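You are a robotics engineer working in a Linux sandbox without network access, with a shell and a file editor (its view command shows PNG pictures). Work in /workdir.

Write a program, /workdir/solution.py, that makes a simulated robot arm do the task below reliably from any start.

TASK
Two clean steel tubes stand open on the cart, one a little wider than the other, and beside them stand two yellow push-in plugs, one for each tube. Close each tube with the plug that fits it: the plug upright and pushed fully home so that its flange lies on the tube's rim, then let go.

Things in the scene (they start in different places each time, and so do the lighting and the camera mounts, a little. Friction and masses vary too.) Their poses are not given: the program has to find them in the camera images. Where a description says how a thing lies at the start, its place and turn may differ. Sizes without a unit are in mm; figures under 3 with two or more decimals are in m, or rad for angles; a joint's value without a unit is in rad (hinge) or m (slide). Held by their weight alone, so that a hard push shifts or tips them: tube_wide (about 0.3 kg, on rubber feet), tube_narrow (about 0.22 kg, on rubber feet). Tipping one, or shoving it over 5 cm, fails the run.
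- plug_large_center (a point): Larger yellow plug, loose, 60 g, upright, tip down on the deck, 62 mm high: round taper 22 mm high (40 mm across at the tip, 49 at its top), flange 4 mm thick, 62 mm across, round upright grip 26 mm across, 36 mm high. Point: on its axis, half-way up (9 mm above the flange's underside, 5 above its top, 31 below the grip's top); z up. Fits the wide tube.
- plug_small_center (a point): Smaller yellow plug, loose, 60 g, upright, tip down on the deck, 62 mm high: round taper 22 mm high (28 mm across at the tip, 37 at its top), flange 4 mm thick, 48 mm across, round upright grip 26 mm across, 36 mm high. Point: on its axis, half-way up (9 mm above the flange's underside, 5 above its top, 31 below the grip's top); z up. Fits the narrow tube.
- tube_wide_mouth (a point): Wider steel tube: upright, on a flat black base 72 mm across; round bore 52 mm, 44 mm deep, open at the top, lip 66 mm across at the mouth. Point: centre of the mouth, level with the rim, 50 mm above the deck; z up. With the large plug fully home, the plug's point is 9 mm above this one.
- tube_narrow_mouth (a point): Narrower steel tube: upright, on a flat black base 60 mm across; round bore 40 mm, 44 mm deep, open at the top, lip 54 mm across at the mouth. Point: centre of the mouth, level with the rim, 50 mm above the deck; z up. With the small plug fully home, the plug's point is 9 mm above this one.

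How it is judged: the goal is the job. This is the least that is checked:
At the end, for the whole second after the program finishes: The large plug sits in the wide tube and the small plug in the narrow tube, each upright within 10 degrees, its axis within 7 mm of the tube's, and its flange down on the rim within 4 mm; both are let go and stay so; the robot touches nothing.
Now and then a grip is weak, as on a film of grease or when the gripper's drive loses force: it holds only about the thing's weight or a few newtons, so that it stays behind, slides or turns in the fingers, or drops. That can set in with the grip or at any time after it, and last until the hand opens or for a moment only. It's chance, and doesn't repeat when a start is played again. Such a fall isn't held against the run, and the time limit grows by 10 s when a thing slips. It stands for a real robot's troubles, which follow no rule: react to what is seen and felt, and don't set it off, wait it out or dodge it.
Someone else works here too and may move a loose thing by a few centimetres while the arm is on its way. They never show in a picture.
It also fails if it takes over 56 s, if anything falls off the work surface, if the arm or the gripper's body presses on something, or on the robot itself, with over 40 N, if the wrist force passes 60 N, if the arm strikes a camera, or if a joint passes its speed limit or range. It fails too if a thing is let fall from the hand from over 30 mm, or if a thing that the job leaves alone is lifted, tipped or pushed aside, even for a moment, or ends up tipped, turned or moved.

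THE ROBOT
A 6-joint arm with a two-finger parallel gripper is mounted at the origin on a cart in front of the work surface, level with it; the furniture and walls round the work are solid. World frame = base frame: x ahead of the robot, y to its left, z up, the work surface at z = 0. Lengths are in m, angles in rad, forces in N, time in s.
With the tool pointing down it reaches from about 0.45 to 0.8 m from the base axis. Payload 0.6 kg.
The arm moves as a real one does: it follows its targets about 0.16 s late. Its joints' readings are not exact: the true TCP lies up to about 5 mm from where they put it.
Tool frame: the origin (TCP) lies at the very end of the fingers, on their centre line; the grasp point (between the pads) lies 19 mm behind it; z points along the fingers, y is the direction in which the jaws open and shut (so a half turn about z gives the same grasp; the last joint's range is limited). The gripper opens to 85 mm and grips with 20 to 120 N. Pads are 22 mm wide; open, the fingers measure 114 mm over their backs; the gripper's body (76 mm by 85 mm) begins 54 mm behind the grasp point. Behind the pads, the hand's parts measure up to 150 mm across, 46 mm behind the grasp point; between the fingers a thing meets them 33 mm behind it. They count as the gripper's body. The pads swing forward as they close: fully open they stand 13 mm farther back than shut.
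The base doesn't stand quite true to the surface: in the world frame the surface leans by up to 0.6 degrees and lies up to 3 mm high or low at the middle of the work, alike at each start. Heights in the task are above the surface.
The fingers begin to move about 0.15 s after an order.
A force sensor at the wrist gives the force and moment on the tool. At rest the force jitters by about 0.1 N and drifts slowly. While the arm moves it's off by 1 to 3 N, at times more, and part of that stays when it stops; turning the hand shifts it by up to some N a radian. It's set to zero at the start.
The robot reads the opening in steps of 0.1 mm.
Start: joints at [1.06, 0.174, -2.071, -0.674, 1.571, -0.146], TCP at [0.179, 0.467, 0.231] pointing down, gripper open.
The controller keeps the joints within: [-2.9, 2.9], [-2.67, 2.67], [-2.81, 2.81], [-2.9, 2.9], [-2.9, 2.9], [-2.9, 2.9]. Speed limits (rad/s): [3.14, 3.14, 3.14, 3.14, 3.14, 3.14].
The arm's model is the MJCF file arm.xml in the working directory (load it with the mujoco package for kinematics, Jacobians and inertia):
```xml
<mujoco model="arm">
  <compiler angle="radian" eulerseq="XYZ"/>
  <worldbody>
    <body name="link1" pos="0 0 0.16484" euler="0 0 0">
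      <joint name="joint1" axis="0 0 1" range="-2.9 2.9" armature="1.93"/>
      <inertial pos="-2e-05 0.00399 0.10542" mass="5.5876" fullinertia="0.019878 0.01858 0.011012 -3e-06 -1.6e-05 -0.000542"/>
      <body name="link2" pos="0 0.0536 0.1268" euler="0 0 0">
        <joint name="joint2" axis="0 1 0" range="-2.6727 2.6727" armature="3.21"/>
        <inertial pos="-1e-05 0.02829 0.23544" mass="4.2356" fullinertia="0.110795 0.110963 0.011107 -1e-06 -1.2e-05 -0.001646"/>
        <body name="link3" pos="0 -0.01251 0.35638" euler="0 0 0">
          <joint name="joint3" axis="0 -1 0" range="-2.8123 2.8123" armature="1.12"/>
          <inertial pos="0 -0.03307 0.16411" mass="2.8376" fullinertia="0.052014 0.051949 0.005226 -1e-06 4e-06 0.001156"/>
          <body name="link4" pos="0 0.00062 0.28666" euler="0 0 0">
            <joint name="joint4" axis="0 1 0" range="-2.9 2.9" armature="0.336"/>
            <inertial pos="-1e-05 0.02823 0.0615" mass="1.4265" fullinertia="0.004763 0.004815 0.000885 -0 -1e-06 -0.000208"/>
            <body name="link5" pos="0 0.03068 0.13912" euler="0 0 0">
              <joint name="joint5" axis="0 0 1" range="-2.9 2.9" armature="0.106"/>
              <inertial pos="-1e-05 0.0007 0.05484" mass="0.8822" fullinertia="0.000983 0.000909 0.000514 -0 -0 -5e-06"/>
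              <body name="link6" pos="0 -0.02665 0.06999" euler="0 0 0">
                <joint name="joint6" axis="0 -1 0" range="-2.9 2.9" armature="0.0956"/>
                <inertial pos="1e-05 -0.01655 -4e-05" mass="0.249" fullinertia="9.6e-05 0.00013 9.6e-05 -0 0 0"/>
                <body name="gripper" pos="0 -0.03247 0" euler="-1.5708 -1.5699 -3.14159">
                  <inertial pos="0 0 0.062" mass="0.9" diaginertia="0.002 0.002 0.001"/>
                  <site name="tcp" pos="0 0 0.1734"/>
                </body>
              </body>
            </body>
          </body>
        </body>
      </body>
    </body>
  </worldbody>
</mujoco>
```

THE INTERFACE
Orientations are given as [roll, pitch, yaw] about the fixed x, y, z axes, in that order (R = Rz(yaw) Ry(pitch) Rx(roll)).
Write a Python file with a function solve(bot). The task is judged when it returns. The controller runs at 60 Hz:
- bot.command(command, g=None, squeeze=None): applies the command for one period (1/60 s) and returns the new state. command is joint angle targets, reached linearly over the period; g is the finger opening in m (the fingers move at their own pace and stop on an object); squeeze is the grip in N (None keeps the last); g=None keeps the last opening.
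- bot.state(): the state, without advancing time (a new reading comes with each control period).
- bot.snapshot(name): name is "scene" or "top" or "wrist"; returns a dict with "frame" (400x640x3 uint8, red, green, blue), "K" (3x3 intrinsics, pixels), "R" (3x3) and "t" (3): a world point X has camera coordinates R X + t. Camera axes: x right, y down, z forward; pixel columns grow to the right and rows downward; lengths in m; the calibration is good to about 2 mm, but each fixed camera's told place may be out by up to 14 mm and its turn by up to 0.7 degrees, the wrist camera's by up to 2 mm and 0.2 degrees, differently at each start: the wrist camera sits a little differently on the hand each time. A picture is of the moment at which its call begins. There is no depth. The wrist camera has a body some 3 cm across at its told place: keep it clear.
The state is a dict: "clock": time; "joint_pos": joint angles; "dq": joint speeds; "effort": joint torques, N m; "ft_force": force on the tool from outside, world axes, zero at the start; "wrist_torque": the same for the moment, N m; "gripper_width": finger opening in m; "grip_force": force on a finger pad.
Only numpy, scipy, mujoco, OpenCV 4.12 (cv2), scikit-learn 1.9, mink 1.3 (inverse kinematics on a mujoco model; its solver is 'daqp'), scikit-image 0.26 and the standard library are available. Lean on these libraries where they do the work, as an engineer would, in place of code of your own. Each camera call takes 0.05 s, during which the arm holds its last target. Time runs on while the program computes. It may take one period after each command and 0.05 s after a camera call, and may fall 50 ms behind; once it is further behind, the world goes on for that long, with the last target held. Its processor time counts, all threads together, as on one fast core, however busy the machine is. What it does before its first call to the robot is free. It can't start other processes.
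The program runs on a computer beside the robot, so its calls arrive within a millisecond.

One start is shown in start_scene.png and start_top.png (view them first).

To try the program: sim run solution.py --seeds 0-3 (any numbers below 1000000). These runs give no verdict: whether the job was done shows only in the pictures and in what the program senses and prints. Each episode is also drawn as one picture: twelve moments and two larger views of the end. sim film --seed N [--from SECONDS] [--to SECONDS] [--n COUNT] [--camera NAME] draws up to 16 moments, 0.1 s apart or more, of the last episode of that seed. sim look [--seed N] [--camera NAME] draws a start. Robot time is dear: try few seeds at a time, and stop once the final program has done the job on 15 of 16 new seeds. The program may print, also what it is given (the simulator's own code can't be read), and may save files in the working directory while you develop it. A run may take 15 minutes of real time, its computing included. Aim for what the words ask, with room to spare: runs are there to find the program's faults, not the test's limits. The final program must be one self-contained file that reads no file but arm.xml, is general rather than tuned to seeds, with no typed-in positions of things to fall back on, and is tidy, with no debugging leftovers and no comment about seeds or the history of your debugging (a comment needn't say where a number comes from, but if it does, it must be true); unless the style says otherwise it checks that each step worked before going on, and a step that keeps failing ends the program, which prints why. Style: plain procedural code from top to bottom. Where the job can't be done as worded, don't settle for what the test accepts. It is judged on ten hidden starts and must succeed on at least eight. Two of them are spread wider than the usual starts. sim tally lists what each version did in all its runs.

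View /workdir/start_scene.png

View /workdir/start_top.png

```bash
cd /workdir; ls -la; sim --help; sim run --help; sim look --help; nproc
```

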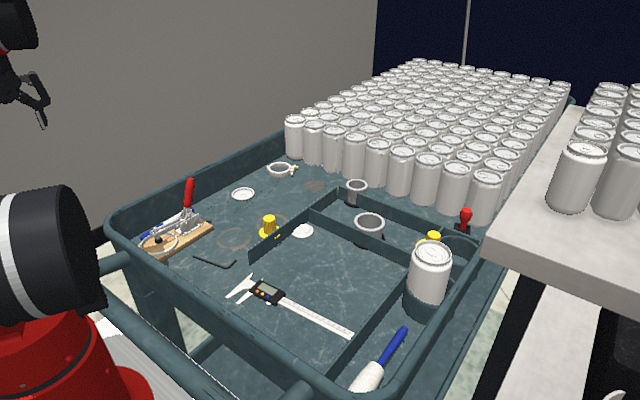

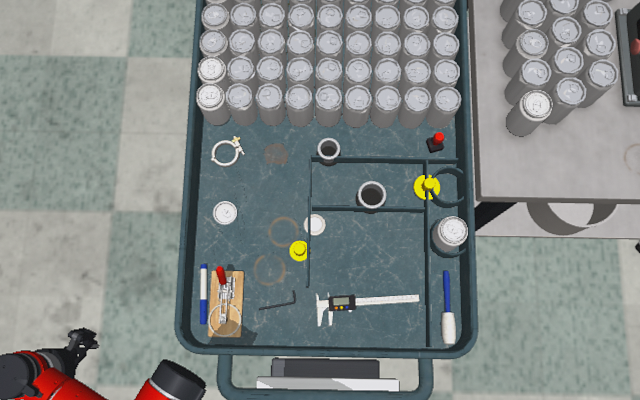

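```text
total 820
drwxr-xr-x  3 agent agent   4096 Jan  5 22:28 .
drwxr-xr-x 23 root  root    4096 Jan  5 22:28 ..
-rw-r--r--  1 agent agent   2100 Jan  1  1970 arm.xml
drwxr-xr-x  2 agent agent   4096 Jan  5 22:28 pics
-rw-r--r--  1 agent agent 449613 Jan  1  1970 start_scene.png
-rw-r--r--  1 agent agent 370066 Jan  1  1970 start_top.png
usage: sim [-h] {run,look,film,tally} ...

positional arguments:
  {run,look,film,tally}

options:
  -h, --help            show this help message and exit
usage: sim run [-h] [--seeds SEEDS] [--film] program

positional arguments:
  program

options:
  -h, --help     show this help message and exit
  --seeds SEEDS
  --film
usage: sim look [-h] [--seed SEED] [--camera CAMERA]

options:
  -h, --help       show this help message and exit
  --seed SEED
  --camera CAMERA
4
```

```bash
cd /workdir; for s in 1 2 3 4 5 6; do sim look --seed $s --camera top; done; sim look --seed 1 --camera wrist; ls pics
```

```text
picture: /workdir/pics/look_1.png
picture: /workdir/pics/look_2.png
picture: /workdir/pics/look_3.png
picture: /workdir/pics/look_4.png
picture: /workdir/pics/look_5.png
picture: /workdir/pics/look_6.png
picture: /workdir/pics/look_7.png
look_1.png
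look_2.png
look_3.png
look_4.png
look_5.png
look_6.png
look_7.png
```

```bash
cd /workdir; python -c "
import cv2,numpy as np
I=[cv2.imread(f'pics/look_{i}.png') for i in range(1,7)]
print(I[0].shape)
I=[cv2.resize(i[70:380,160:500],None,fx=1.8,fy=1.8,interpolation=cv2.INTER_CUBIC) for i in I]
cv2.imwrite('m.png',np.vstack([np.hstack(I[:3]),np.hstack(I[3:])]))"
```

View /workdir/m.png

View /workdir/pics/look_7.png

```text
(400, 640, 3)
```

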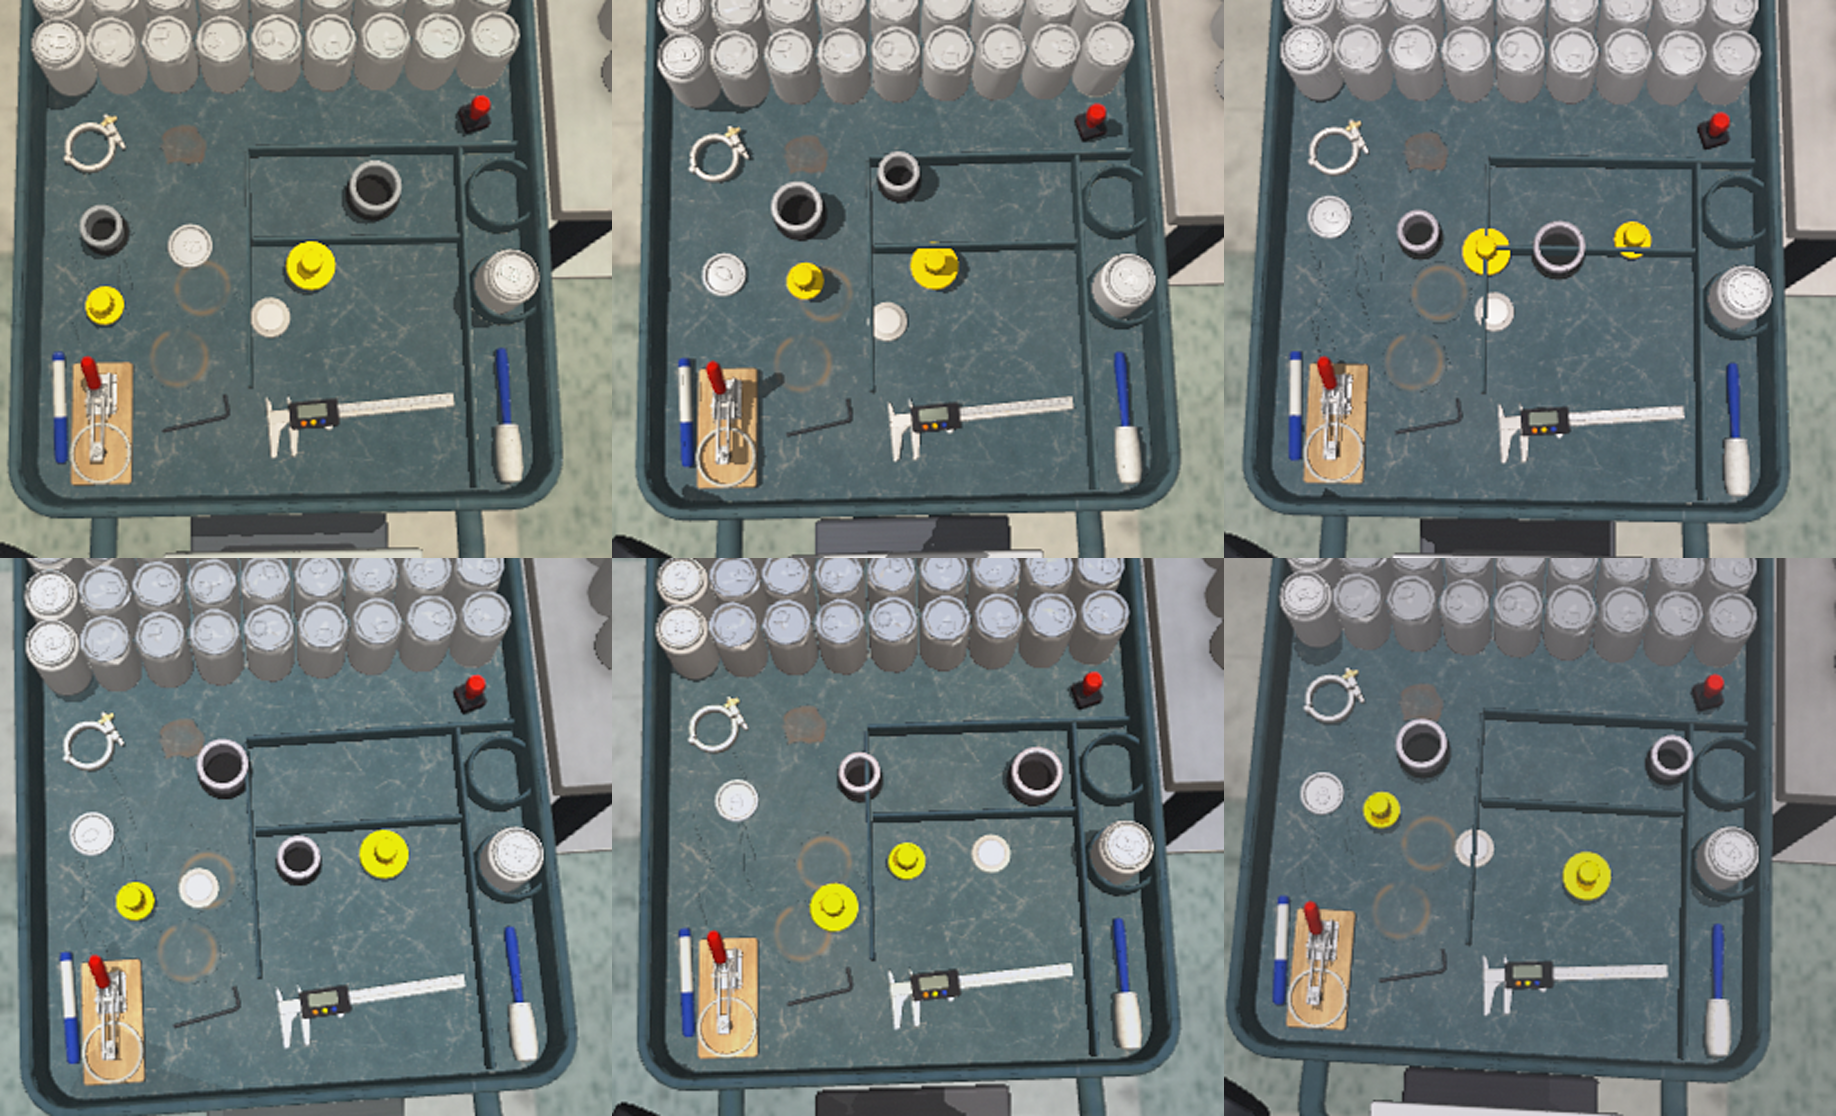

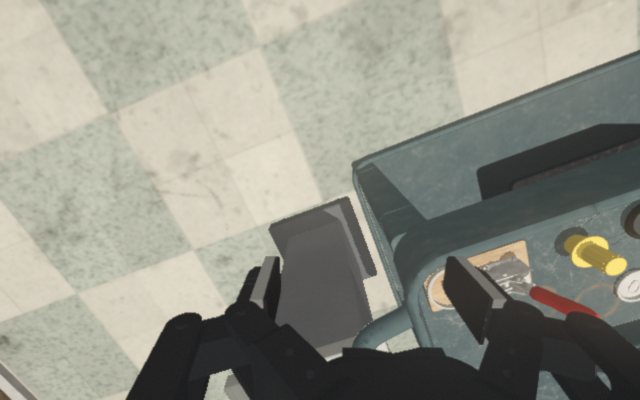

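```bash
cd /workdir; mkdir -p d; cat > probe.py <<'E'
import numpy as np, mujoco, pickle
np.set_printoptions(precision=4,suppress=True)
def solve(bot):
    m=mujoco.MjModel.from_xml_path('arm.xml');d=mujoco.MjData(m)
    s=bot.state();print(s)
    d.qpos[:]=s['joint_pos'];mujoco.mj_forward(m,d)
    p=d.site_xpos[0];R=d.site_xmat[0].reshape(3,3);print(p,R)
    o={}
    for n in ['scene','top','wrist']:
        c=bot.snapshot(n);o[n]=c
        Rc=np.array(c['R']);C=-Rc.T@c['t']
        print(n,c['K'],Rc,C)
    print('in tool',R.T@(C-p),R.T@Rc.T)
    pickle.dump(o,open('d/p0.pkl','wb'))
E
sim run probe.py --seeds 3
```

```text
seed 3: ran (1.45 s)
  peaks (forces smoothed over 0.04 s; joint_speed as a share of its limit): {'wrist_N': 0.05, 'joint_speed': 0.0}
  printed:
    {'clock': 0.0, 'joint_pos': array([ 1.0598,  0.1737, -2.08  , -0.6686,  1.5708, -0.1462]), 'dq': array([ 0.0001,  0.    ,  0.0007,  0.0012,  0.0002, -0.0004]), 'effort': array([ -0.1499, -24.1852,  15.706 ,  -4.6456,  -0.0081,  -0.0009]), 'ft_force': array([0., 0., 0.]), 'wrist_torque': array([-0.0076,  0.0012,  0.0058]), 'grip_force': 0.0, 'gripper_width': 0.08541}
    [0.1764 0.4626 0.2262] [[ 0.3576  0.9339 -0.0071]
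     [ 0.9338 -0.3576 -0.0125]
     [-0.0142 -0.0021 -0.9999]]
    scene [[393.2301   0.     322.1965]
     [  0.     393.2301 198.8581]
     [  0.       0.       1.    ]] [[ 0.6511 -0.7588  0.0191]
     [-0.4098 -0.3726 -0.8326]
     [ 0.6389  0.5342 -0.5535]] [-0.0153 -0.4265  0.5475]
    top [[592.9965   0.     319.2101]
     [  0.     592.9965 207.7289]
     [  0.       0.       1.    ]] [[ 0.0193 -0.9998  0.0021]
     [-0.9815 -0.0193 -0.1902]
     [ 0.1902  0.0016 -0.9817]] [0.2731 0.0035 1.3839]
    wrist [[283.5912   0.     318.7484]
     [  0.     283.5912 200.6799]
     [  0.       0.       1.    ]] [[ 0.9339 -0.3575 -0.0022]
     [-0.3373 -0.8831  0.3262]
     [-0.1185 -0.3039 -0.9453]] [0.1834 0.5483 0.3676]
    in tool [ 0.0806 -0.0243 -0.1424] [[ 0.0001 -0.9499 -0.3127]
     [ 1.      0.0001  0.    ]
     [ 0.     -0.3127  0.9499]]
1 run
```

```bash
cd /workdir; cat > g.py <<'E'
import pickle,cv2,numpy as np
o=pickle.load(open('d/p0.pkl','rb'))
cv2.imwrite('m.png',np.vstack([cv2.resize(o[n]['frame'][...,::-1],None,fx=2,fy=2,interpolation=cv2.INTER_CUBIC) for n in ['scene','top']]))
E
python g.py; for s in $(seq 7 30); do sim look --seed $s --camera top >/dev/null; done; python -c "
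import cv2,numpy as np
I=[cv2.imread(f'pics/look_{i}.png')[90:330,170:490] for i in range(8,32)]
cv2.imwrite('m2.png',np.vstack([np.hstack(I[k:k+6]) for k in range(0,24,6)]))"
```

View /workdir/m.png

View /workdir/m2.png

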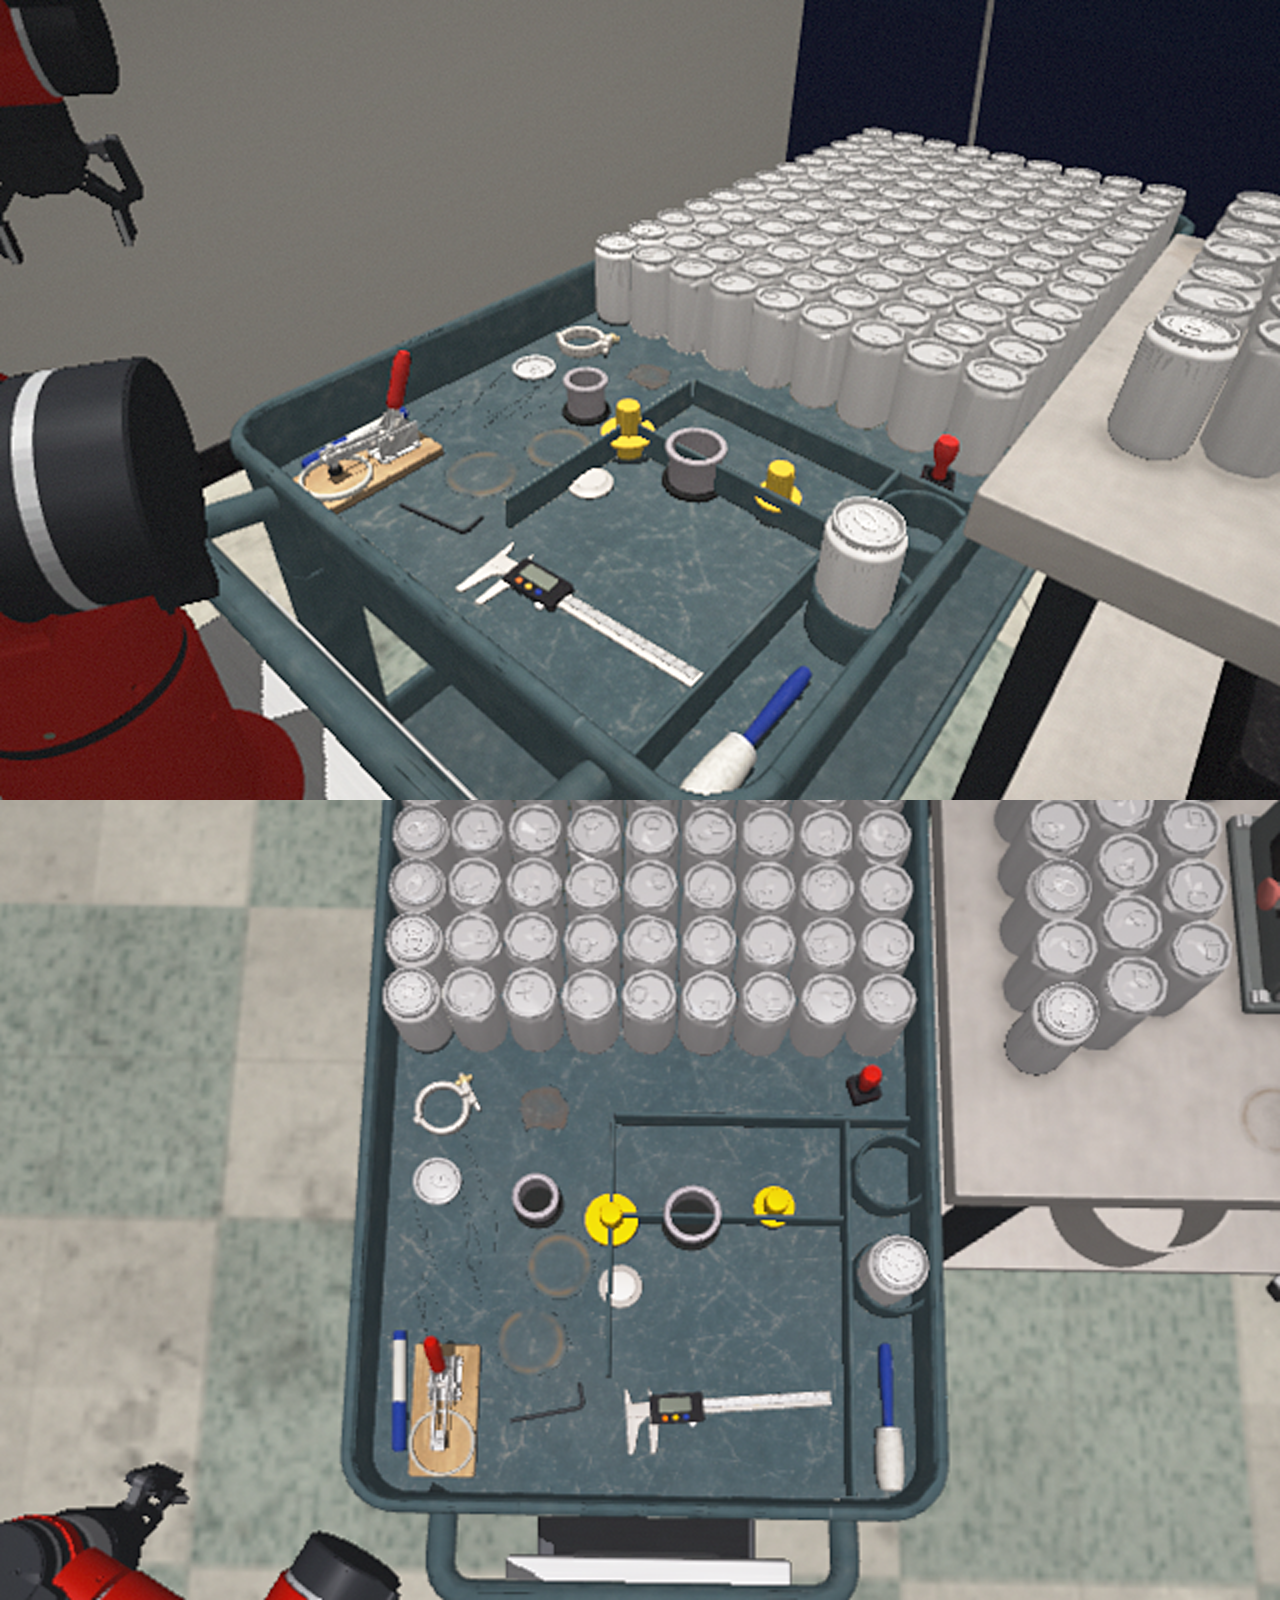

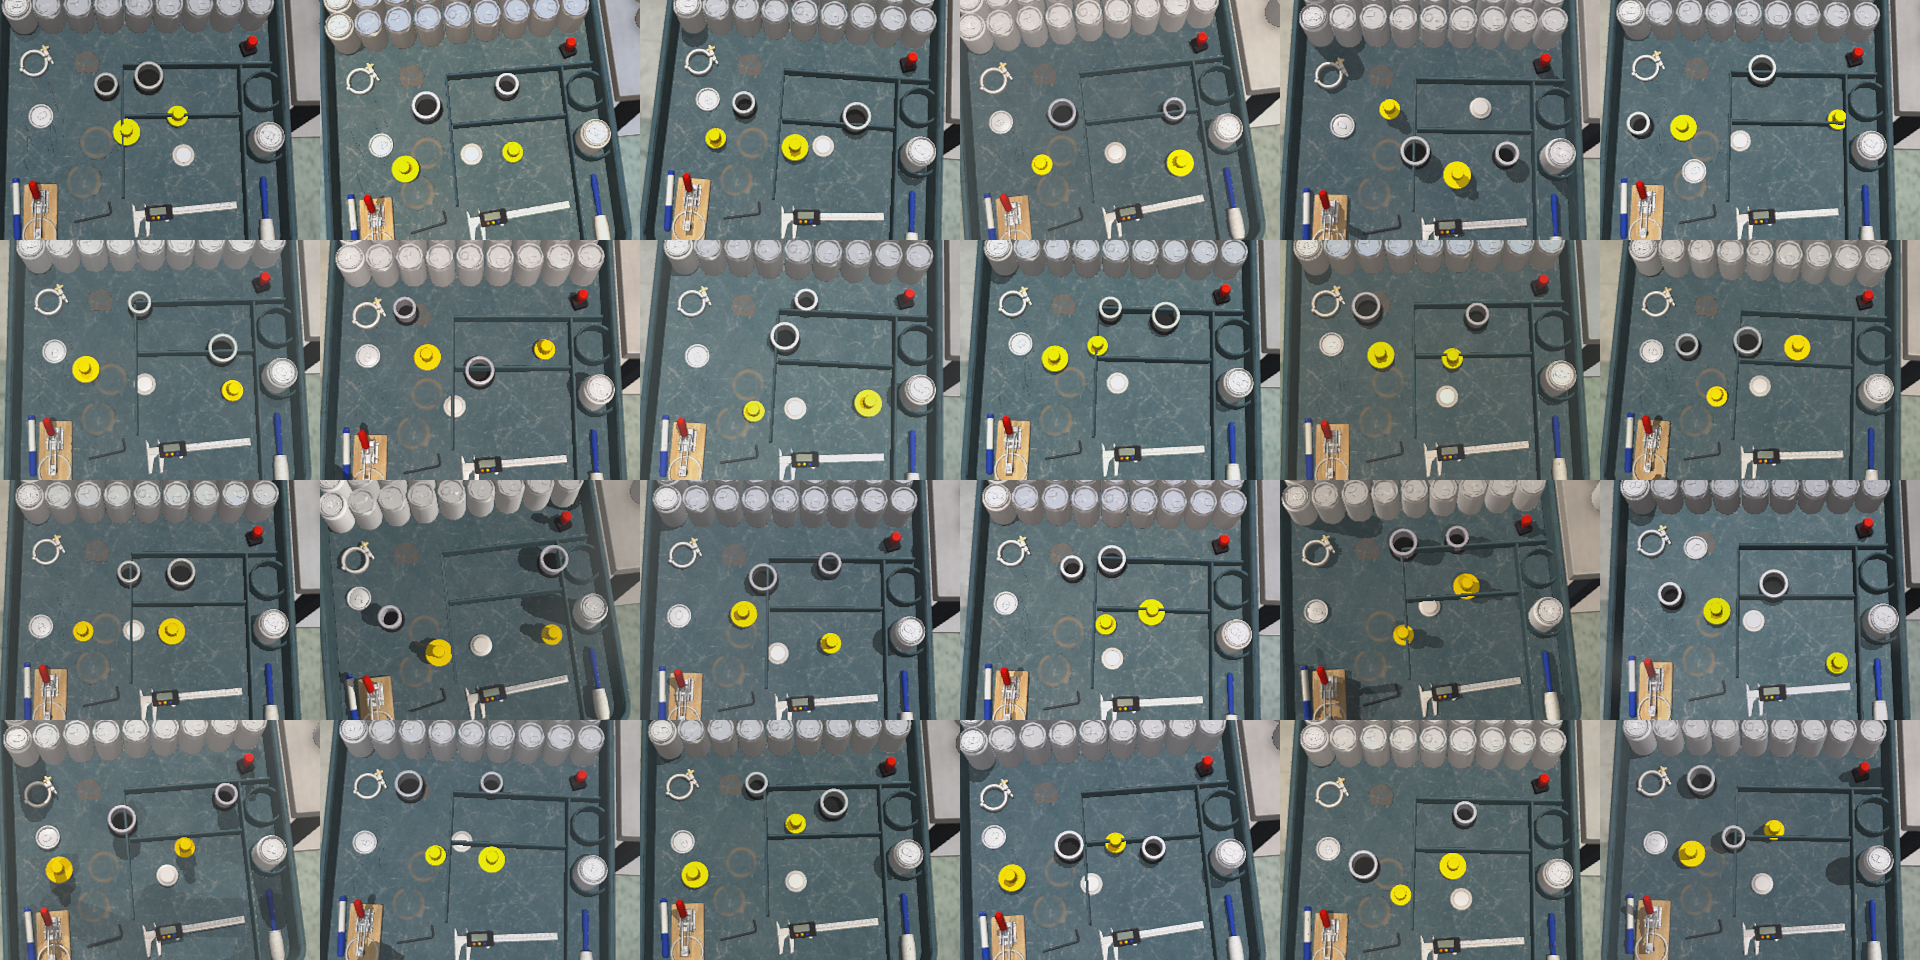

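```bash
cd /workdir; cat > core.py <<'E'
import cv2, mink, mujoco, numpy as np
from scipy.ndimage import map_coordinates, gaussian_filter1d
from scipy.optimize import least_squares
from scipy.spatial.transform import Rotation
cv2.setNumThreads(1)
SIZES={"large":dict(tip=.020,neck=.0245,flange=.031,bore=.026,lip=.033),
       "small":dict(tip=.014,neck=.0185,flange=.024,bore=.020,lip=.027)}
RIM_Z=.05
UP=np.array([0,0,1.])
MODEL=mujoco.MjModel.from_xml_path('arm.xml');DATA=mujoco.MjData(MODEL)
TARGET=mink.Configuration(MODEL)
TASK=mink.FrameTask('tcp','site',position_cost=1.,orientation_cost=.3)
def fk(q):
    DATA.qpos[:]=q;mujoco.mj_kinematics(MODEL,DATA)
    return DATA.site_xpos[0].copy(),DATA.site_xmat[0].reshape(3,3).copy()
def ik(p,R):
    TASK.set_target(mink.SE3.from_rotation_and_translation(mink.SO3.from_matrix(R),p))
    for _ in range(2): TARGET.integrate_inplace(mink.solve_ik(TARGET,[TASK],1.,'daqp',damping=1e-6),1.)
    return TARGET.q.copy()
def down(yaw): return Rotation.from_euler('xyz',[np.pi,0,yaw]).as_matrix()
def project(v,X):
    c=(X@v['R'].T+v['t'])@v['K'].T
    return c[...,:2]/c[...,2:]
def backproject(v,uv,z):
    C=-v['R'].T@v['t'];d=np.concatenate([uv,np.ones_like(uv[...,:1])],-1)@np.linalg.inv(v['K']).T@v['R']
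    return C+d*(z-C[2])/d[...,2:]
def rectify(v,img,lo,hi,z,step):
    n=np.round((np.array(hi)-lo)/step).astype(int)
    H=v['K']@np.c_[v['R'][:,1]*step,v['R'][:,0]*step,v['R']@[lo[0],lo[1],z]+v['t']]
    return cv2.warpPerspective(img,H,(int(n[1]),int(n[0])),flags=cv2.INTER_LINEAR|cv2.WARP_INVERSE_MAP)
def ring_scores(v,s,lo,hi,step=.002):
    red=np.log(rectify(v,v['frame'],lo,hi,RIM_Z,step)[...,0].astype(np.float32)+15)
    red=cv2.GaussianBlur(red,(0,0),.6)
    def at(r,a):
        M=np.float32([[1,0,r*np.sin(a)/step],[0,1,r*np.cos(a)/step]])
        return cv2.warpAffine(red,M,red.shape[::-1],flags=cv2.INTER_LINEAR|cv2.WARP_INVERSE_MAP,borderMode=cv2.BORDER_REPLICATE)
    S=[]
    for a in np.linspace(0,2*np.pi,24,endpoint=False):
        ring=np.minimum(at(s['bore']+.002,a),at(s['lip']-.002,a))
        S.append(np.clip(ring-np.maximum(at(s['bore']-.003,a),at(s['lip']+.003,a)),-.1,.3))
    return np.mean(S,0)/.3
def yellow(f):
    h=cv2.cvtColor(f,cv2.COLOR_RGB2HSV)
    return cv2.inRange(h,(19,150,55),(38,255,255))
E
cat > t.py <<'E'
from core import *
import pickle,time
o=pickle.load(open('d/p0.pkl','rb'));v=o['top']
def tri(a,b):
    P=[o[n]['K']@np.c_[o[n]['R'],o[n]['t']] for n in('scene','top')]
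    X=cv2.triangulatePoints(*P,np.array(a)/2.,(np.array(b)-[0,800])/2.);return (X[:3,0]/X[3,0]).round(3)
print('can',tri((868,522),(898,1262)),'handle',tri((402,353),(430,1340)),'table',tri((970,493),(955,1197)),'can1',tri((615,241),(410,992)),'rim',tri((240,425),(358,1497)),'plug',tri((628,403),(610,1213)),'stamp',tri((947,440),(871,1075)))
lo=np.array([.33,-.32]);hi=np.array([.8,.32]);ims=[]
for i in list(range(1,7))+list(range(8,32)):
    f=cv2.imread(f'pics/look_{i}.png')[...,::-1].copy();v['frame']=f;g=f.copy();out=[]
    g[yellow(f)>0]=(255,0,255)
    for n,s in SIZES.items():
        S=ring_scores(v,s,lo,hi)
        for k in range(2):
            j=np.unravel_index(S.argmax(),S.shape);p=lo+np.array(j)*.002;out.append((round(float(S[j]),2),p.round(2).tolist()));cv2.circle(S,(int(j[1]),int(j[0])),12,-1,-1)
            if k==0: cv2.circle(g,project(v,np.r_[p,.05]).astype(int).tolist(),3,(255,0,0) if n=='large' else (0,255,0),-1)
    print(i,out);ims.append(g[90:330,170:490,::-1])
cv2.imwrite('m2.png',np.vstack([np.hstack(ims[k:k+6]) for k in range(0,30,6)]))
E
python t.py
```

View /workdir/m2.png

```text
can [ 0.469 -0.271  0.122] handle [0.375 0.226 0.122] table [ 0.537 -0.327  0.141] can1 [0.766 0.272 0.118] rim [0.214 0.3   0.076] plug [0.528 0.04  0.066] stamp [ 0.695 -0.255  0.07 ]
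1 [(1.0, [0.62, -0.11]), (0.75, [0.66, 0.26]), (1.0, [0.56, 0.24]), (0.26, [0.51, -0.02])]
2 [(1.0, [0.58, 0.14]), (0.68, [0.65, 0.25]), (0.96, [0.63, 0.01]), (0.24, [0.64, 0.25])]
3 [(1.0, [0.54, -0.06]), (0.61, [0.66, 0.24]), (1.0, [0.55, 0.13]), (0.21, [0.65, 0.24])]
4 [(1.0, [0.59, 0.09]), (0.78, [0.61, 0.26]), (1.0, [0.47, -0.01]), (0.24, [0.61, 0.27])]
5 [(1.0, [0.58, -0.17]), (0.43, [0.63, 0.25]), (1.0, [0.58, 0.06]), (0.25, [0.63, 0.25])]
6 [(1.0, [0.61, 0.12]), (0.57, [0.67, 0.24]), (1.0, [0.6, -0.2]), (0.23, [0.67, 0.25])]
8 [(1.0, [0.63, 0.01]), (0.75, [0.66, 0.28]), (1.0, [0.61, 0.11]), (0.22, [0.63, 0.0])]
9 [(1.0, [0.56, 0.11]), (0.64, [0.61, 0.26]), (1.0, [0.61, -0.08]), (0.24, [0.61, 0.27])]
10 [(1.0, [0.54, -0.15]), (0.5, [0.66, 0.22]), (1.0, [0.57, 0.11]), (0.24, [0.66, 0.23])]
11 [(0.94, [0.54, 0.12]), (0.48, [0.62, 0.28]), (0.99, [0.56, -0.14]), (0.24, [0.61, 0.28])]
12 [(1.0, [0.46, 0.04]), (0.68, [0.63, 0.24]), (1.0, [0.45, -0.17]), (0.25, [0.63, 0.25])]
13 [(1.0, [0.65, -0.02]), (0.46, [0.65, 0.25]), (1.0, [0.52, 0.26]), (0.24, [0.64, 0.26])]
14 [(1.0, [0.56, -0.16]), (0.66, [0.66, 0.24]), (1.0, [0.66, 0.03]), (0.2, [0.66, 0.25])]
15 [(1.0, [0.5, -0.02]), (0.62, [0.63, 0.25]), (1.0, [0.65, 0.16]), (0.22, [0.62, 0.25])]
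16 [(1.0, [0.58, 0.02]), (0.73, [0.66, 0.24]), (1.0, [0.67, -0.03]), (0.21, [0.65, 0.24])]
17 [(1.0, [0.64, -0.12]), (0.54, [0.66, 0.23]), (1.0, [0.65, 0.01]), (0.23, [0.65, 0.24])]
18 [(1.0, [0.65, 0.16]), (0.7, [0.66, 0.25]), (1.0, [0.64, -0.1]), (0.28, [0.54, 0.12])]
19 [(1.0, [0.57, 0.01]), (0.41, [0.66, 0.23]), (0.96, [0.56, 0.15]), (0.23, [0.65, 0.23])]
20 [(1.0, [0.6, -0.07]), (0.38, [0.64, 0.25]), (0.97, [0.59, 0.05]), (0.25, [0.63, 0.25])]
21 [(0.97, [0.63, -0.19]), (0.76, [0.62, 0.27]), (0.81, [0.48, 0.19]), (0.24, [0.61, 0.28])]
22 [(1.0, [0.58, 0.07]), (0.7, [0.63, 0.26]), (1.0, [0.62, -0.09]), (0.25, [0.49, 0.11])]
23 [(1.0, [0.63, 0.0]), (0.5, [0.63, 0.24]), (1.0, [0.6, 0.09]), (0.23, [0.63, 0.24])]
24 [(1.0, [0.66, 0.07]), (0.67, [0.63, 0.27]), (1.0, [0.68, -0.06]), (0.23, [0.63, 0.28])]
25 [(1.0, [0.57, -0.05]), (0.71, [0.66, 0.24]), (1.0, [0.54, 0.19]), (0.23, [0.57, -0.05])]
26 [(1.0, [0.58, 0.07]), (0.57, [0.63, 0.27]), (1.0, [0.64, -0.17]), (0.22, [0.63, 0.27])]
27 [(1.0, [0.66, 0.15]), (0.56, [0.65, 0.25]), (1.0, [0.66, -0.04]), (0.25, [0.65, 0.25])]
28 [(1.0, [0.62, -0.1]), (0.53, [0.65, 0.26]), (1.0, [0.66, 0.09]), (0.23, [0.65, 0.27])]
29 [(1.0, [0.51, 0.1]), (0.72, [0.62, 0.28]), (1.0, [0.51, -0.1]), (0.24, [0.62, 0.28])]
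30 [(1.0, [0.47, 0.16]), (0.52, [0.63, 0.24]), (1.0, [0.59, -0.08]), (0.22, [0.63, 0.24])]
31 [(0.99, [0.67, 0.12]), (0.68, [0.66, 0.24]), (1.0, [0.53, 0.04]), (0.24, [0.66, 0.24])]
```

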